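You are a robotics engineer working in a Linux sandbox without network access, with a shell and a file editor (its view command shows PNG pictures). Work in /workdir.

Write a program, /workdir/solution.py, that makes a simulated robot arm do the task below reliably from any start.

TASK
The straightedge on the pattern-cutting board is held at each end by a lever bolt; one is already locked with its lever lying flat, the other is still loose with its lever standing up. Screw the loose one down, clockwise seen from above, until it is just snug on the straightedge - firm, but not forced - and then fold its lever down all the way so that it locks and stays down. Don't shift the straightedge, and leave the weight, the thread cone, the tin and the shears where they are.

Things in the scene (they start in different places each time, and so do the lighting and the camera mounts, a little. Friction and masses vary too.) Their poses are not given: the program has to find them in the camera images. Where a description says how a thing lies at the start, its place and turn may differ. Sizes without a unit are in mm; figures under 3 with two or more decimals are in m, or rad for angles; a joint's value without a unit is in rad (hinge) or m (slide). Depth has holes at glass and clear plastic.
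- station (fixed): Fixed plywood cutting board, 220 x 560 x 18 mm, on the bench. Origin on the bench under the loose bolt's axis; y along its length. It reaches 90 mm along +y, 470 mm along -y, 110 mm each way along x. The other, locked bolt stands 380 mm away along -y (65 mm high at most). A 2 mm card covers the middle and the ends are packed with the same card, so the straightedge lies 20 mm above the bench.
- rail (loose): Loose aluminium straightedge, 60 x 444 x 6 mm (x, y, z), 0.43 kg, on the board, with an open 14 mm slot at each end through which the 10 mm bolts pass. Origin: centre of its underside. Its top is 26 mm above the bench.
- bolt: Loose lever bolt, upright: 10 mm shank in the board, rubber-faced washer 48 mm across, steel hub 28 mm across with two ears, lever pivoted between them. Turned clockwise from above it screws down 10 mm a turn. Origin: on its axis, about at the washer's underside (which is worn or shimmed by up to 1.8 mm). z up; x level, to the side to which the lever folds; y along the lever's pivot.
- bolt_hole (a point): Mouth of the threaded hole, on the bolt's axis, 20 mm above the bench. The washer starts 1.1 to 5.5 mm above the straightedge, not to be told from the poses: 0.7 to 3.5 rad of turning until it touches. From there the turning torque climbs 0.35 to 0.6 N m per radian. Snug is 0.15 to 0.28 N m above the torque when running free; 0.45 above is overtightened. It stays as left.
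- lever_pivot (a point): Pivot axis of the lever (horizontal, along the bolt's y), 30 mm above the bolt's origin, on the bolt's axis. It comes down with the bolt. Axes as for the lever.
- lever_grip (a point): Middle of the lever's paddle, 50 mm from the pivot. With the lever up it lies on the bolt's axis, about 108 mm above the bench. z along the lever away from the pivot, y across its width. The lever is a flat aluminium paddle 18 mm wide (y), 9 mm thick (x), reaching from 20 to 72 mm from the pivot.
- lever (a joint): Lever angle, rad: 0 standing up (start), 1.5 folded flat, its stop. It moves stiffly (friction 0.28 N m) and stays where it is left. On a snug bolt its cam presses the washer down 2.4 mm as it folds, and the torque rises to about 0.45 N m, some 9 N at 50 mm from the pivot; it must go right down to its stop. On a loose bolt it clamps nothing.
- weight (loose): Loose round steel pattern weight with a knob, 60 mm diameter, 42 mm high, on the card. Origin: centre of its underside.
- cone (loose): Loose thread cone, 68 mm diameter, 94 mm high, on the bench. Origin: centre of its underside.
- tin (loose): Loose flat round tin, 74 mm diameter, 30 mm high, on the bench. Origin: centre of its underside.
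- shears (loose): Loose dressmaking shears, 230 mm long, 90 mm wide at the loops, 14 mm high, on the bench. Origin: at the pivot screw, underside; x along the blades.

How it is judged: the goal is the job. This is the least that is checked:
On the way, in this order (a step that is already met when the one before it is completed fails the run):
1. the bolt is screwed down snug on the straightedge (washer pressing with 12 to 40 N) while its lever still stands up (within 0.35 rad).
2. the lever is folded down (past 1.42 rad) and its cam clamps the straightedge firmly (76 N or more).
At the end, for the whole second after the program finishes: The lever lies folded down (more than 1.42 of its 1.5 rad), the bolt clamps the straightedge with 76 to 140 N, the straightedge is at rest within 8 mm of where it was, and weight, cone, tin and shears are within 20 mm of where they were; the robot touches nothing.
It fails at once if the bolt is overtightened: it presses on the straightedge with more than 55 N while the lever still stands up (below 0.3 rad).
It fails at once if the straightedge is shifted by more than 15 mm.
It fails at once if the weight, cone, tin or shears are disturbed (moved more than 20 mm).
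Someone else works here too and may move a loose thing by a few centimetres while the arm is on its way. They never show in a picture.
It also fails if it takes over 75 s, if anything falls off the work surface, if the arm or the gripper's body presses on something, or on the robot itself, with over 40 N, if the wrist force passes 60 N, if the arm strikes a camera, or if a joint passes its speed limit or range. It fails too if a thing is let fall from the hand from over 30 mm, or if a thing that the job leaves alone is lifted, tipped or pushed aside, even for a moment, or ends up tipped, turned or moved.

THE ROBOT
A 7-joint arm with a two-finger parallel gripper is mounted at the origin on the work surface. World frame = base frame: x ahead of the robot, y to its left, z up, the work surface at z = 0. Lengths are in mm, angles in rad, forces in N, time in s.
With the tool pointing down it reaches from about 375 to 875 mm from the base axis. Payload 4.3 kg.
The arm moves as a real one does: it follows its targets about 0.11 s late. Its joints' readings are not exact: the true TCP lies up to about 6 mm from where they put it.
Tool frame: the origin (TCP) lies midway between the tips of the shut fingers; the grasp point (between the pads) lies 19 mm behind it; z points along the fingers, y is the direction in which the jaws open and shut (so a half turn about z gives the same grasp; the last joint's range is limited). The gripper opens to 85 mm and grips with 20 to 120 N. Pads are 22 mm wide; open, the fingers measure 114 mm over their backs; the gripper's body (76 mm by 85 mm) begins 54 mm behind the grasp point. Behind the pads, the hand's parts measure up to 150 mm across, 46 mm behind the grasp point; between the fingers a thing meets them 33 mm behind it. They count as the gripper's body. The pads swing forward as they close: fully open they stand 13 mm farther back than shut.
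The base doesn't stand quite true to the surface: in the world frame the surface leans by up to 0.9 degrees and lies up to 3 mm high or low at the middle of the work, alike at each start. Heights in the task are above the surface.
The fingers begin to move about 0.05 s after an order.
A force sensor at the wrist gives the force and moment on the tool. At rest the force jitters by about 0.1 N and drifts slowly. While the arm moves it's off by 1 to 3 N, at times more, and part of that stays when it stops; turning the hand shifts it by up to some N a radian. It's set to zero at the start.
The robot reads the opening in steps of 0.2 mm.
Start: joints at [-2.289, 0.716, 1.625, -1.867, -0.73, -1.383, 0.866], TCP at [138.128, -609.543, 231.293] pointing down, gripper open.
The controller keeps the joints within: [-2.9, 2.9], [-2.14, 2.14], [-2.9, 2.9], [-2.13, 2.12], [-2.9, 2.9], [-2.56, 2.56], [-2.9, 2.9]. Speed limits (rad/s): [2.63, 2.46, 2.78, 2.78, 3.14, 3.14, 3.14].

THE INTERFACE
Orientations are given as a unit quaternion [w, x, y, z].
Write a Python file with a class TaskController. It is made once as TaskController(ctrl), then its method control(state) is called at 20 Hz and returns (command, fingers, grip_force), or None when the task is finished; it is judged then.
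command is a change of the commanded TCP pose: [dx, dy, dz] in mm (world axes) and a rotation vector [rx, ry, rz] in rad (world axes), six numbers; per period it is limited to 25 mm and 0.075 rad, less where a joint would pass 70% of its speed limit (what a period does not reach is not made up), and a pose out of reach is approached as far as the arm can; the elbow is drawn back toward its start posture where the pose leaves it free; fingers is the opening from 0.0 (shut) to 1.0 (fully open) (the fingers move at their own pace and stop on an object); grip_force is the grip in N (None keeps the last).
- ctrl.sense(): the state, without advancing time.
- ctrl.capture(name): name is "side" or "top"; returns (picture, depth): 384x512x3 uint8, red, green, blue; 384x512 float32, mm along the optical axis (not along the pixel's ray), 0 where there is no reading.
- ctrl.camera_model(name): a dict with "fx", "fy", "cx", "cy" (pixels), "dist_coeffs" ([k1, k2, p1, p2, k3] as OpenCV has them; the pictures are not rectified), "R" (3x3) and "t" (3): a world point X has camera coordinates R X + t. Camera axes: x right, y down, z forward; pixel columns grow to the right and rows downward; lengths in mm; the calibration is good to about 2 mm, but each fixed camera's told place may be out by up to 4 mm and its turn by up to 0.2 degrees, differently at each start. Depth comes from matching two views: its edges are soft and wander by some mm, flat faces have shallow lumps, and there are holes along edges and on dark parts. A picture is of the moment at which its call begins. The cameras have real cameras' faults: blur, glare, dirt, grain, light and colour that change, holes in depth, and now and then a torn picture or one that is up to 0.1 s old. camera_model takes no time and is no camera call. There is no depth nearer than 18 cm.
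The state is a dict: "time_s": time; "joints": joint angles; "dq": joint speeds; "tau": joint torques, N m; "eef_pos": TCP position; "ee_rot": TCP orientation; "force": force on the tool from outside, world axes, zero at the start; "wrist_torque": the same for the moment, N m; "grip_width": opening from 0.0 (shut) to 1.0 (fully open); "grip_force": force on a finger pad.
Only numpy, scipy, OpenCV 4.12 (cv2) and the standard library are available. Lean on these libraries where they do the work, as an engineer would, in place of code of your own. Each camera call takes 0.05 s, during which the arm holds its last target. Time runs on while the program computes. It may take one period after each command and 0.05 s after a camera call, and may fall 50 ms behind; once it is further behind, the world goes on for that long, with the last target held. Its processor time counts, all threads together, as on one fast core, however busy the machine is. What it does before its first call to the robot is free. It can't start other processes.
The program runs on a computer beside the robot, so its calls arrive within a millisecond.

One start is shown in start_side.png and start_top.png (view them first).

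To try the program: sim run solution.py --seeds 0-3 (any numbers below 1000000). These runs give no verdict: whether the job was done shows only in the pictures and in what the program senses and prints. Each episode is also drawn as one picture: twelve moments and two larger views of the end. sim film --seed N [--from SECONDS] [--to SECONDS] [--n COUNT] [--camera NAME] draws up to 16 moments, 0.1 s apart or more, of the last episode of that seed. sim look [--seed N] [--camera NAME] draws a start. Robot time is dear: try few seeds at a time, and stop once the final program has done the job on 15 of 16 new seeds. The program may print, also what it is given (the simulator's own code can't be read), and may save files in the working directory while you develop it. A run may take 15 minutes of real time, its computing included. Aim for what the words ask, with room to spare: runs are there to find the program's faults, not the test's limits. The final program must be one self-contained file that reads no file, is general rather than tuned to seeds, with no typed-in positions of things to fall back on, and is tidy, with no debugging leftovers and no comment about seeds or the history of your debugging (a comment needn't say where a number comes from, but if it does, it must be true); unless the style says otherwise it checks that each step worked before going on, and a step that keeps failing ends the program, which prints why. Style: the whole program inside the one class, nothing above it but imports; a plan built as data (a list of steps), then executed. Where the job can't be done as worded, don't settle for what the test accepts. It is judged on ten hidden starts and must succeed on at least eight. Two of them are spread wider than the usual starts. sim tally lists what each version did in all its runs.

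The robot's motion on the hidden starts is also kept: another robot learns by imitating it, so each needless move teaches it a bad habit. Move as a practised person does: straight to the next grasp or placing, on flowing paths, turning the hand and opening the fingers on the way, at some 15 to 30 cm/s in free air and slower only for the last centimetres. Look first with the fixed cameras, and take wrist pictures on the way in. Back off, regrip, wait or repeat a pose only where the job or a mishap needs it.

View /workdir/start_side.png

View /workdir/start_top.png

```bash
cd /workdir; ls -la; sim --help; sim run --help; sim look --help; nproc; python3 -c "import matplotlib; print(1)"
```

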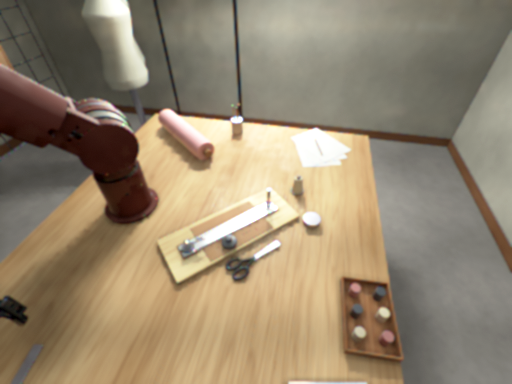

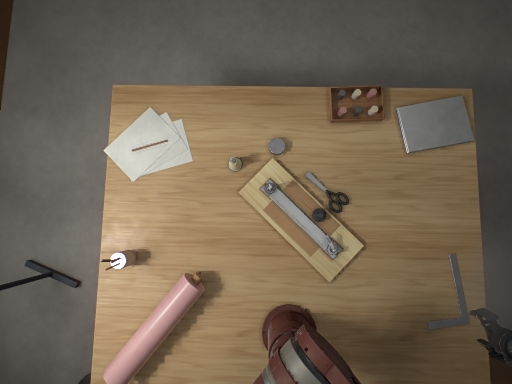

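```text
total 420
drwxr-xr-x  3 agent agent   4096 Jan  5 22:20 .
drwxr-xr-x 23 root  root    4096 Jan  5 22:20 ..
drwxr-xr-x  2 agent agent   4096 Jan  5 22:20 pics
-rw-r--r--  1 agent agent 221076 Jan  1  1970 start_side.png
-rw-r--r--  1 agent agent 195713 Jan  1  1970 start_top.png
usage: sim [-h] {run,look,film,tally} ...

positional arguments:
  {run,look,film,tally}

options:
  -h, --help            show this help message and exit
usage: sim run [-h] [--seeds SEEDS] [--film] program

positional arguments:
  program

options:
  -h, --help     show this help message and exit
  --seeds SEEDS
  --film
usage: sim look [-h] [--seed SEED] [--camera CAMERA]

options:
  -h, --help       show this help message and exit
  --seed SEED
  --camera CAMERA
4
Traceback (most recent call last):
  File "<string>", line 1, in <module>
    import matplotlib; print(1)
    ^^^^^^^^^^^^^^^^^
ModuleNotFoundError: No module named 'matplotlib'
```

```bash
cd /workdir; mkdir -p data; cat > grab.py <<'E'
import numpy as np, pickle, time, os
class TaskController:
    def __init__(s, ctrl):
        s.c=ctrl
    def control(s, st):
        d={'st':st}
        for n in ('top','side'):
            d[n]=dict(m=s.c.camera_model(n),f=[s.c.capture(n) for _ in range(6)])
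        k=int(abs(d['top']['m']['t'][0])*1000)
        pickle.dump(d,open(f'/workdir/data/g{k}.pkl','wb'))
        print(k,st,d['top']['m'],d['side']['m'])
        return None
E
sim run grab.py --seeds 0-3; ls data pics; sim look --seed 1
```

```text
seed 0: ran (1.9 s)
  peaks (forces smoothed over 0.04 s; joint_speed as a share of its limit): {'wrist_N': 0.05, 'joint_speed': 0.0}
  printed:
    116820 {'time_s': 0.0, 'joints': array([-2.28941204,  0.71620816,  1.62434512, -1.86707545, -0.72986118,
           -1.38334004,  0.86592969]), 'dq': array([-1.88257241e-03, -7.95317269e-04, -1.48062121e-03,  3.34764077e-05,
            8.80470750e-04,  2.63714880e-03,  2.57153418e-04]), 'tau': array([-4.09968793e-01, -1.15156991e+02,  2.07842854e+01,  2.92141795e+01,
           -1.66977472e+00, -1.22878066e-02,  4.30899924e-02]), 'eef_pos': array([ 138.01576294, -609.34791006,  230.91946621]), 'ee_rot': array([-3.27649743e-04,  7.81327272e-01, -6.24121421e-01, -1.98147660e-04]), 'force': array([0., 0., 0.]), 'wrist_torque': array([-0.00274562, -0.00177597, -0.00412985]), 'grip_force': 0.0, 'grip_width': 0.9995316159250586} {'fx': 277.584, 'fy': 277.584, 'cx': 257.54266666666666, 'cy': 188.236, 'dist_coeffs': array([0., 0., 0., 0., 0.]), 'R': array([[-0.00593481, -0.99995286,  0.00768511],
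           [-0.99406632,  0.00506479, -0.10865768],
           [ 0.10861364, -0.00828437, -0.99404952]]), 't': array([ 116.82076434,  604.15118381, 1168.85004582])} {'fx': 267.2, 'fy': 267.2, 'cx': 259.84285714285716, 'cy': 192.64285714285714, 'dist_coeffs': array([-0.0207,  0.    ,  0.    ,  0.    ,  0.    ]), 'R': array([[ 0.98047691,  0.19637596,  0.01007487],
           [ 0.14032463, -0.66288914, -0.7354502 ],
           [-0.13774621,  0.72250569, -0.67750388]]), 't': array([-612.60850703,   61.26471951, 1198.41493462])}
seed 1: ran (1.9 s)
  peaks (forces smoothed over 0.04 s; joint_speed as a share of its limit): {'wrist_N': 0.05, 'joint_speed': 0.0}
  printed:
    137925 {'time_s': 0.0, 'joints': array([-2.28939297,  0.71622564,  1.62431852, -1.86709443, -0.7298558 ,
           -1.3832896 ,  0.865892  ]), 'dq': array([-0.00161406, -0.0001134 ,  0.00202263,  0.00162197,  0.00111096,
            0.00124337,  0.00078322]), 'tau': array([-4.03685384e-01, -1.15110237e+02,  2.08067620e+01,  2.92698355e+01,
           -1.62812638e+00,  5.66920854e-03,  4.23579422e-02]), 'eef_pos': array([ 138.03179805, -609.34232417,  230.90018202]), 'ee_rot': array([-3.43991415e-04,  7.81342286e-01, -6.24102619e-01, -1.89385477e-04]), 'force': array([0., 0., 0.]), 'wrist_torque': array([ 0.00407538, -0.00932427,  0.00275868]), 'grip_force': 0.0, 'grip_width': 0.9995316159250586} {'fx': 277.584, 'fy': 277.584, 'cx': 257.54266666666666, 'cy': 188.236, 'dist_coeffs': array([0., 0., 0., 0., 0.]), 'R': array([[-0.02014292, -0.9997901 ,  0.00374451],
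           [-0.99283233,  0.01956116, -0.11790387],
           [ 0.11780587, -0.0060926 , -0.99301795]]), 't': array([ 137.92566703,  600.59053642, 1187.18380913])} {'fx': 267.2, 'fy': 267.2, 'cx': 259.84285714285716, 'cy': 192.64285714285714, 'dist_coeffs': array([-0.0207,  0.    ,  0.    ,  0.    ,  0.    ]), 'R': array([[ 0.98474174,  0.17305831, -0.01829   ],
           [ 0.10556599, -0.67761397, -0.72780157],
           [-0.13834567,  0.71476578, -0.68554384]]), 't': array([-609.54014469,   90.81762588, 1199.49550574])}
seed 2: ran (1.9 s)
  peaks (forces smoothed over 0.04 s; joint_speed as a share of its limit): {'wrist_N': 0.05, 'joint_speed': 0.0}
  printed:
    103653 {'time_s': 0.0, 'joints': array([-2.2893673 ,  0.71622629,  1.62433079, -1.86707722, -0.72987655,
           -1.3832743 ,  0.86590471]), 'dq': array([ 0.00109827,  0.00061923,  0.00114049, -0.00130517,  0.00088429,
            0.00030645,  0.00021562]), 'tau': array([-4.10812263e-01, -1.15153152e+02,  2.07368836e+01,  2.92136695e+01,
           -1.65696582e+00, -9.11464323e-03, -7.48242397e-03]), 'eef_pos': array([ 138.05696327, -609.35539735,  230.9095953 ]), 'ee_rot': array([-3.35758754e-04,  7.81346911e-01, -6.24096839e-01, -1.69406202e-04]), 'force': array([0., 0., 0.]), 'wrist_torque': array([ 0.00102637,  0.00535463, -0.00291633]), 'grip_force': 0.0, 'grip_width': 0.9995316159250586} {'fx': 277.584, 'fy': 277.584, 'cx': 257.54266666666666, 'cy': 188.236, 'dist_coeffs': array([0., 0., 0., 0., 0.]), 'R': array([[ 0.01478166, -0.99936416,  0.03244664],
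           [-0.99354344, -0.01833066, -0.11196171],
           [ 0.11248529, -0.03058217, -0.99318266]]), 't': array([ 103.65369199,  608.81790039, 1195.54400489])} {'fx': 267.2, 'fy': 267.2, 'cx': 259.84285714285716, 'cy': 192.64285714285714, 'dist_coeffs': array([-0.0207,  0.    ,  0.    ,  0.    ,  0.    ]), 'R': array([[ 0.9820709 ,  0.18810737,  0.01234381],
           [ 0.14154149, -0.69254237, -0.70735498],
           [-0.12451008,  0.6964199 , -0.70675071]]), 't': array([-620.53230045,   53.04200895, 1207.56999373])}
seed 3: ran (1.9 s)
  peaks (forces smoothed over 0.04 s; joint_speed as a share of its limit): {'wrist_N': 0.05, 'joint_speed': 0.0}
  printed:
    127844 {'time_s': 0.0, 'joints': array([-2.2893858 ,  0.71622286,  1.62431174, -1.86707939, -0.72983013,
           -1.38329965,  0.86591072]), 'dq': array([ 1.39794295e-04,  9.81623547e-04, -3.22272954e-04, -8.77647237e-04,
           -5.31480709e-06, -1.26765923e-03, -2.38388061e-05]), 'tau': array([-3.63344228e-01, -1.15133186e+02,  2.07612937e+01,  2.91709708e+01,
           -1.65818135e+00,  1.80228593e-02,  5.21158125e-02]), 'eef_pos': array([ 138.03515778, -609.33737616,  230.90214312]), 'ee_rot': array([-3.54270464e-04,  7.81332512e-01, -6.24114847e-01, -1.93335598e-04]), 'force': array([0., 0., 0.]), 'wrist_torque': array([-0.00271234, -0.00377064, -0.00576597]), 'grip_force': 0.0, 'grip_width': 0.9995316159250586} {'fx': 277.584, 'fy': 277.584, 'cx': 257.54266666666666, 'cy': 188.236, 'dist_coeffs': array([0., 0., 0., 0., 0.]), 'R': array([[ 0.02330926, -0.9997212 , -0.00376855],
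           [-0.99626843, -0.02291508, -0.08321132],
           [ 0.08310177,  0.00569408, -0.9965248 ]]), 't': array([ 127.84402061,  587.73130413, 1208.47234835])} {'fx': 267.2, 'fy': 267.2, 'cx': 259.84285714285716, 'cy': 192.64285714285714, 'dist_coeffs': array([-0.0207,  0.    ,  0.    ,  0.    ,  0.    ]), 'R': array([[ 0.98098403,  0.19390046,  0.00854069],
           [ 0.13890714, -0.67066695, -0.72863615],
           [-0.13555493,  0.71596679, -0.68484773]]), 't': array([-597.64306703,   68.20577804, 1179.71911237])}
4 run
data:
g103653.pkl
g116820.pkl
g127844.pkl
g137925.pkl

pics:
picture: /workdir/pics/look_1.png
```

```bash
cd /workdir; cat > v.py <<'E'
import pickle,glob,numpy as np,cv2
rows=[]
for f in sorted(glob.glob('data/g*.pkl')):
    d=pickle.load(open(f,'rb'));r=[]
    for n,(x,y) in (('top',(215,135)),('side',(150,150))):
        im=np.mean([a for a,b in d[n]['f']],0)
        r.append(cv2.resize(im[y:y+170,x:x+170,::-1],None,fx=3,fy=3,interpolation=cv2.INTER_CUBIC))
        m=d[n]['m'];D=d[n]['f'][0][1]
        v,u=np.mgrid[:384,:512]
        P=(np.stack([(u-m['cx'])/m['fx']*D,(v-m['cy'])/m['fy']*D,D],-1)-m['t'])@m['R']
        c=cv2.applyColorMap(np.clip((P[...,2]+10)*2,0,255).astype(np.uint8),cv2.COLORMAP_TURBO);c[D==0]=0
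        r.append(cv2.resize(c[y:y+170,x:x+170],None,fx=3,fy=3,interpolation=cv2.INTER_NEAREST))
    rows.append(np.hstack(r))
cv2.imwrite('pics/v.png',np.vstack(rows).clip(0,255).astype(np.uint8))
E
python3 v.py
```

View /workdir/pics/v.png

View /workdir/pics/look_1.png

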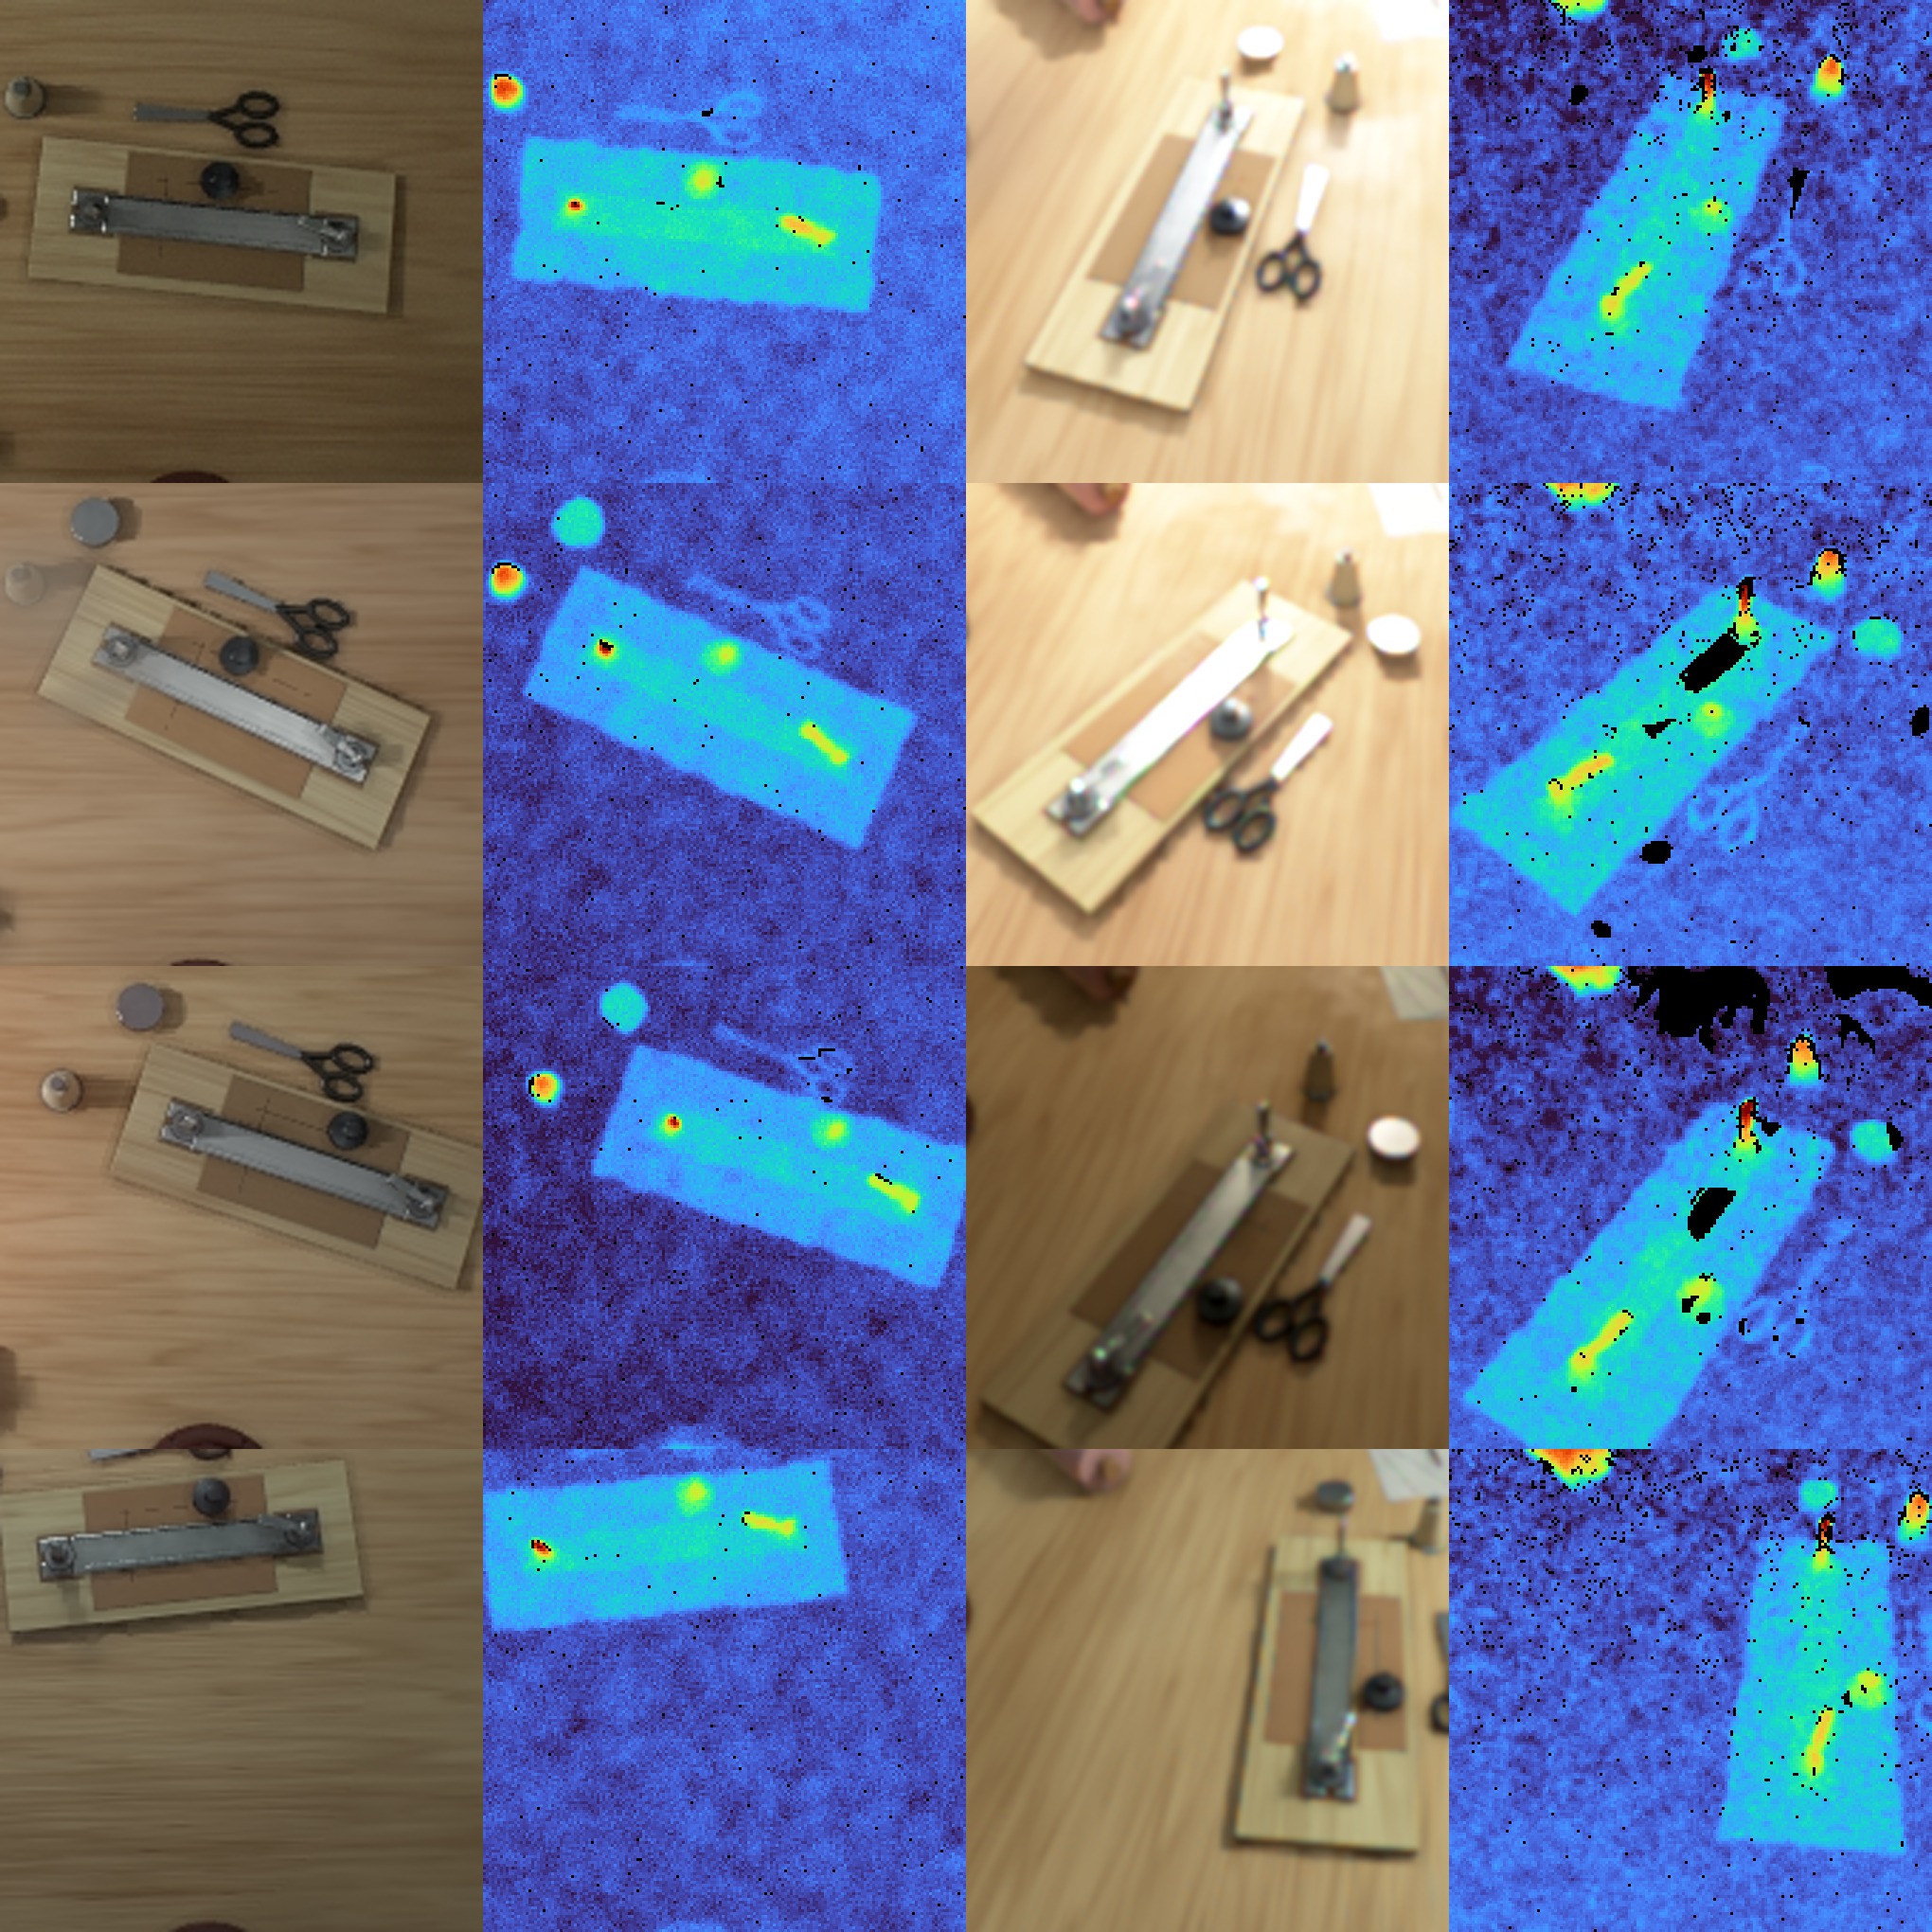

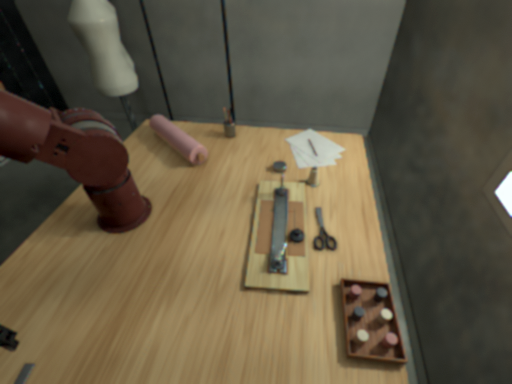

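```bash
cd /workdir; cat > v2.py <<'E'
import pickle,glob,numpy as np,cv2
rows=[]
pos=[((247,207),(241,185)),((257,193),(254,195)),((281,190),(255,208)),((235,170),(282,183))]
for f,pp in zip(sorted(glob.glob('data/g*.pkl')),pos):
    d=pickle.load(open(f,'rb'));r=[]
    for n,(x,y) in zip(('top','side'),pp):
        x-=16;y-=16
        im=np.mean([a for a,b in d[n]['f']],0)[y:y+32,x:x+32,::-1];im=im/im.max()*255
        r.append(cv2.resize(im,None,fx=14,fy=14,interpolation=cv2.INTER_CUBIC))
        m=d[n]['m'];S=np.array([b for a,b in d[n]['f']]);D=S.sum(0)/np.maximum((S>0).sum(0),1)
        print(n,np.median(S.std(0)[150:250,200:300]))
        v,u=np.mgrid[:384,:512]
        P=(np.stack([(u-m['cx'])/m['fx']*D,(v-m['cy'])/m['fy']*D,D],-1)-m['t'])@m['R']
        c=cv2.applyColorMap(np.clip((P[...,2]+10)*1.7,0,255).astype(np.uint8),cv2.COLORMAP_TURBO);c[D==0]=0
        r.append(cv2.resize(c[y:y+32,x:x+32],None,fx=14,fy=14,interpolation=cv2.INTER_NEAREST))
        if n=='top':
          for D in S[:2]:
            P=(np.stack([(u-m['cx'])/m['fx']*D,(v-m['cy'])/m['fy']*D,D],-1)-m['t'])@m['R']
            print((P[...,2]*(D>0))[y+10:y+23,x+10:x+23].astype(int))
    rows.append(np.hstack(r))
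cv2.imwrite('pics/v.png',np.vstack(rows).clip(0,255).astype(np.uint8))
E
python3 v2.py
```

View /workdir/pics/v.png

```text
top 2.318324
[[ 27  22  25  27  21  26  28  24  26  25  20  25  21]
 [ 28  27  28  27  31  33  25  24  30  23  26  26  28]
 [ 25  29  31  33  31  32  34  35  36  35  31  29  28]
 [ 26  29  26  37  38  42  44  43  35  35  31  31  36]
 [ 26  29  29  36  51  69  78  62  48  38  38  35  36]
 [ 28  32  36  43  81 113   0  96  70  50  38  35  35]
 [ 27  29  36  53  85 110 118 112  82  56  42  33  35]
 [ 25  35  42  49  68  82  87  88  73  55  44  35  31]
 [ 27  37  40  49  57  56  61  59  49  43  38  36  30]
 [ 35  36  40  46  50  48  46  43  44  43  38  32  29]
 [ 26  36  38  38  43  43  41  41  37  28  28  32  31]
 [ 30  33  34  35  36  37  40  37  37  35  32  30  30]
 [ 34  31  37  35  35  32  37  37  32  26  33  21  34]]
[[ 24  28  23  26  25  22  21   0  22  21  23  25  22]
 [ 22  28  30   0  30  27  29  26  20  18  28  27  26]
 [ 22  28  27  29  29  30  34  31  32  30  30  32  27]
 [ 28  30  26  32  32  39  40  38  34  34  29  30  32]
 [ 27  28  31  32  45  65  55  45  43  37  38  32  36]
 [ 25  32  31  42   0   0   0  75  55  33  40  36  29]
 [ 24  27  35  53   0 116 117   0   0  52  43  35  28]
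 [ 26  25  29  52   0   0 114   0  81  55  46  31  35]
 [ 31  26  37  47  61   0   0   0   0  47  37  33  33]
 [ 32  35  38  42  49  51  65   0  49  39  36  36  30]
 [ 35  36  41  41  39  42  45  52  40  33  34  31  33]
 [ 24  33  31  37  34  38  38  38  38  35  36  32  33]
 [ 26  28  30  29  41  33  33  33   0  33  36  33  31]]
side 5.1659536
top 2.2669713
[[ 11  20  21  25  28  23  25  21  29  18  22  22  22]
 [ 16  20   0  28  23  32  27  28  29  31  25  25  18]
 [ 14  19  25  25  28  35  38  35  33  31  28  24  23]
 [ 13  23  22  29  42   0  60  51  41  36  34  31  25]
 [ 14  22  25  33  54   0   0   0  59  48  37  34  29]
 [ 23  26  30  45  71  97   0   0   0   0  45  38  31]
 [ 24  31  31  50  71 100 113 117   0  75  51  41  35]
 [ 28  30  37  45  64  79 102 104  92  66  46  34  34]
 [ 28  32  37  43  53  65  77  85  72  55  42  41  32]
 [ 22  34  31  34  40  49  54  59  52  43  44  37  33]
 [ 27  29  24  38  37  38  41  44  42  41  34  32  27]
 [ 22  28  30  29  34  32  36  40  34  31  32  28  24]
 [ 22  24  22  24  26  32  33  37  34  32  27  26  27]]
[[ 16  24  21  25  20  24  19  24  22  19  23  21  17]
 [ 19  20  22  22  22  26  23  22  26  20  21  21  24]
 [ 17  25  25  29  28  31  26  28  30  24  26  22  18]
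 [ 20  21  23  36  44   0  49  38  40  32  31  27  26]
 [ 24  26  29  48   0   0   0  53  43  39  31  29  25]
 [ 19  30  39  58  88   0 103  89   0  45  39  32  32]
 [ 26  29  38  58  88 108 119 104   0  57  41  34  31]
 [ 25  31  39  47  68  91 104 101  79  61  40  34  33]
 [ 23  32  33  41  49  70  79  81  65  51  40  33  32]
 [ 26  25  33  36  42  54  60  63  47  43  34  33  35]
 [ 24  27  32  39  38  41  45  46  43  39  32  31  30]
 [ 22  22  25  31  33  37  36  38  40  35  26  26  25]
 [ 17  19  19  29  27  31  32  35  36  31  25  32  24]]
side 5.1085353
top 2.3331552
[[ 20  17  19  22  20  19  19  18  19  15  26  16  19]
 [ 18  21  18  24  23  20  19  17  21  21  19  22  19]
 [ 15  18  22  25  26  31  26  27  22  20  19  24  23]
 [ 18  23  24  27  36  49  54  43  31  29  28  20  22]
 [ 20  23  29  38  45  70  88   0  58  31  28  24  26]
 [ 23  31  31  38  60  88 106 113  84  53  29  26  26]
 [ 23  32  35  46  61  84  99 114 103  67  31  25  28]
 [ 23  31  41  47  55  68  80  93  87  57  32  24  23]
 [ 29  29  39  41  59  60  65  68  62  43  29  23  27]
 [ 31  33  36  37  46  54  49  49  40  34  36  27  22]
 [ 25  29  29  34  36  44  45  36  36  29  26  27  26]
 [ 22  29  33  30  36  33  35  34  30  27  23  25  24]
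 [ 20  21  26  24  27  29  28  28  25  22  25  20  25]]
[[ 23  17  24  19  19  18  18  17  18  16  20  15  17]
 [ 16  20  22  25  21  22  23  20  24  16  26  19  19]
 [ 22  21  21  28  22  30  30  28  28  24  23  21  20]
 [ 23  24  24  27  37   0  51  47  45  31  26  21   0]
 [ 23  26  31  35   0   0   0  90  72  40  32  22  22]
 [ 23  31  36   0   0   0   0 114   0   0  39  32  23]
 [ 26  31  40   0  60   0   0   0 114  91  48  30  26]
 [ 24  33  37  46  59  63  81  91  97  79  48  29  23]
 [ 31  32  40  44  45  56  64  67  68  51  35  27  21]
 [ 26  33  35  37  42  47  53  47  47  37  32  28  28]
 [ 29  32  29  32  33  39  39  37  38  32  23  23  24]
 [ 19  24  24  29  33  33  29  28  27  23  23  22  18]
 [ 17  26  21  22  28  29  24  27  24  22  20  20  21]]
side 5.014349
top 2.2819033
[[ 20  18  25  18  20  20  15  20  21  24  21  19  23]
 [ 20  15  23  23  20  23  25  21  25  19  22  20  16]
 [ 20  22  24  37  41  39  28  29  25  26  24  24  22]
 [ 24  22  39   0  82   0  58  41  30  34  30  22  25]
 [ 26  27  39   0 107 111  95   0  48  36  33  28  28]
 [ 27  30  38   0  97 123 118 101   0  52  36  31  29]
 [ 27  31  29  42  70  94 104 105  88   0  44  36  39]
 [ 22  28  32  38  57  70  80  88  86  67  55  41  34]
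 [ 28  30  31  37  44  58  64  67  68  67  53  42  33]
 [ 21  19  33  33  40  49  49  51  53  52  46  35  39]
 [ 22  24  33  35  38  42  41   0  37  41  41  33  35]
 [ 27  28  38  34  37  35  37  39  37  38  33  33  33]
 [ 27  34  30  31  31  36  33  36  35  35  31  29  23]]
[[ 23  22  19  20  24  23  21  20  18  17  18  18  18]
 [ 22  21  22  28  30  29  21  27  24  22  27  20  14]
 [ 26  27  31  48  50  42  33  24  25  20  25  23  22]
 [ 28  26  38   0  91  82  56  35  23  32  27  24  24]
 [ 23  33  42   0 115 114  90  60  42  35  30  29  29]
 [ 20  33  38   0 104 120 122  94  66  50  33  34  30]
 [ 26  28  37  48   0  98 108 108  96  63  45  37  32]
 [ 23  26  32  36  48  65  85  95  85  69  55  44  36]
 [ 20  27  29  34  41  56  68  70  70  63  57  40  35]
 [ 21  27  27  33  35  40  50  54  53  54  49  39  33]
 [ 23  24  27  32  33  40  42  46  46  42  39  37  32]
 [ 21  25  28  32  32  35  36  37  39  35  34  30  32]
 [ 24  26  29  27  31  32  26  34  33  31  32  27  25]]
side 7.4936304
```

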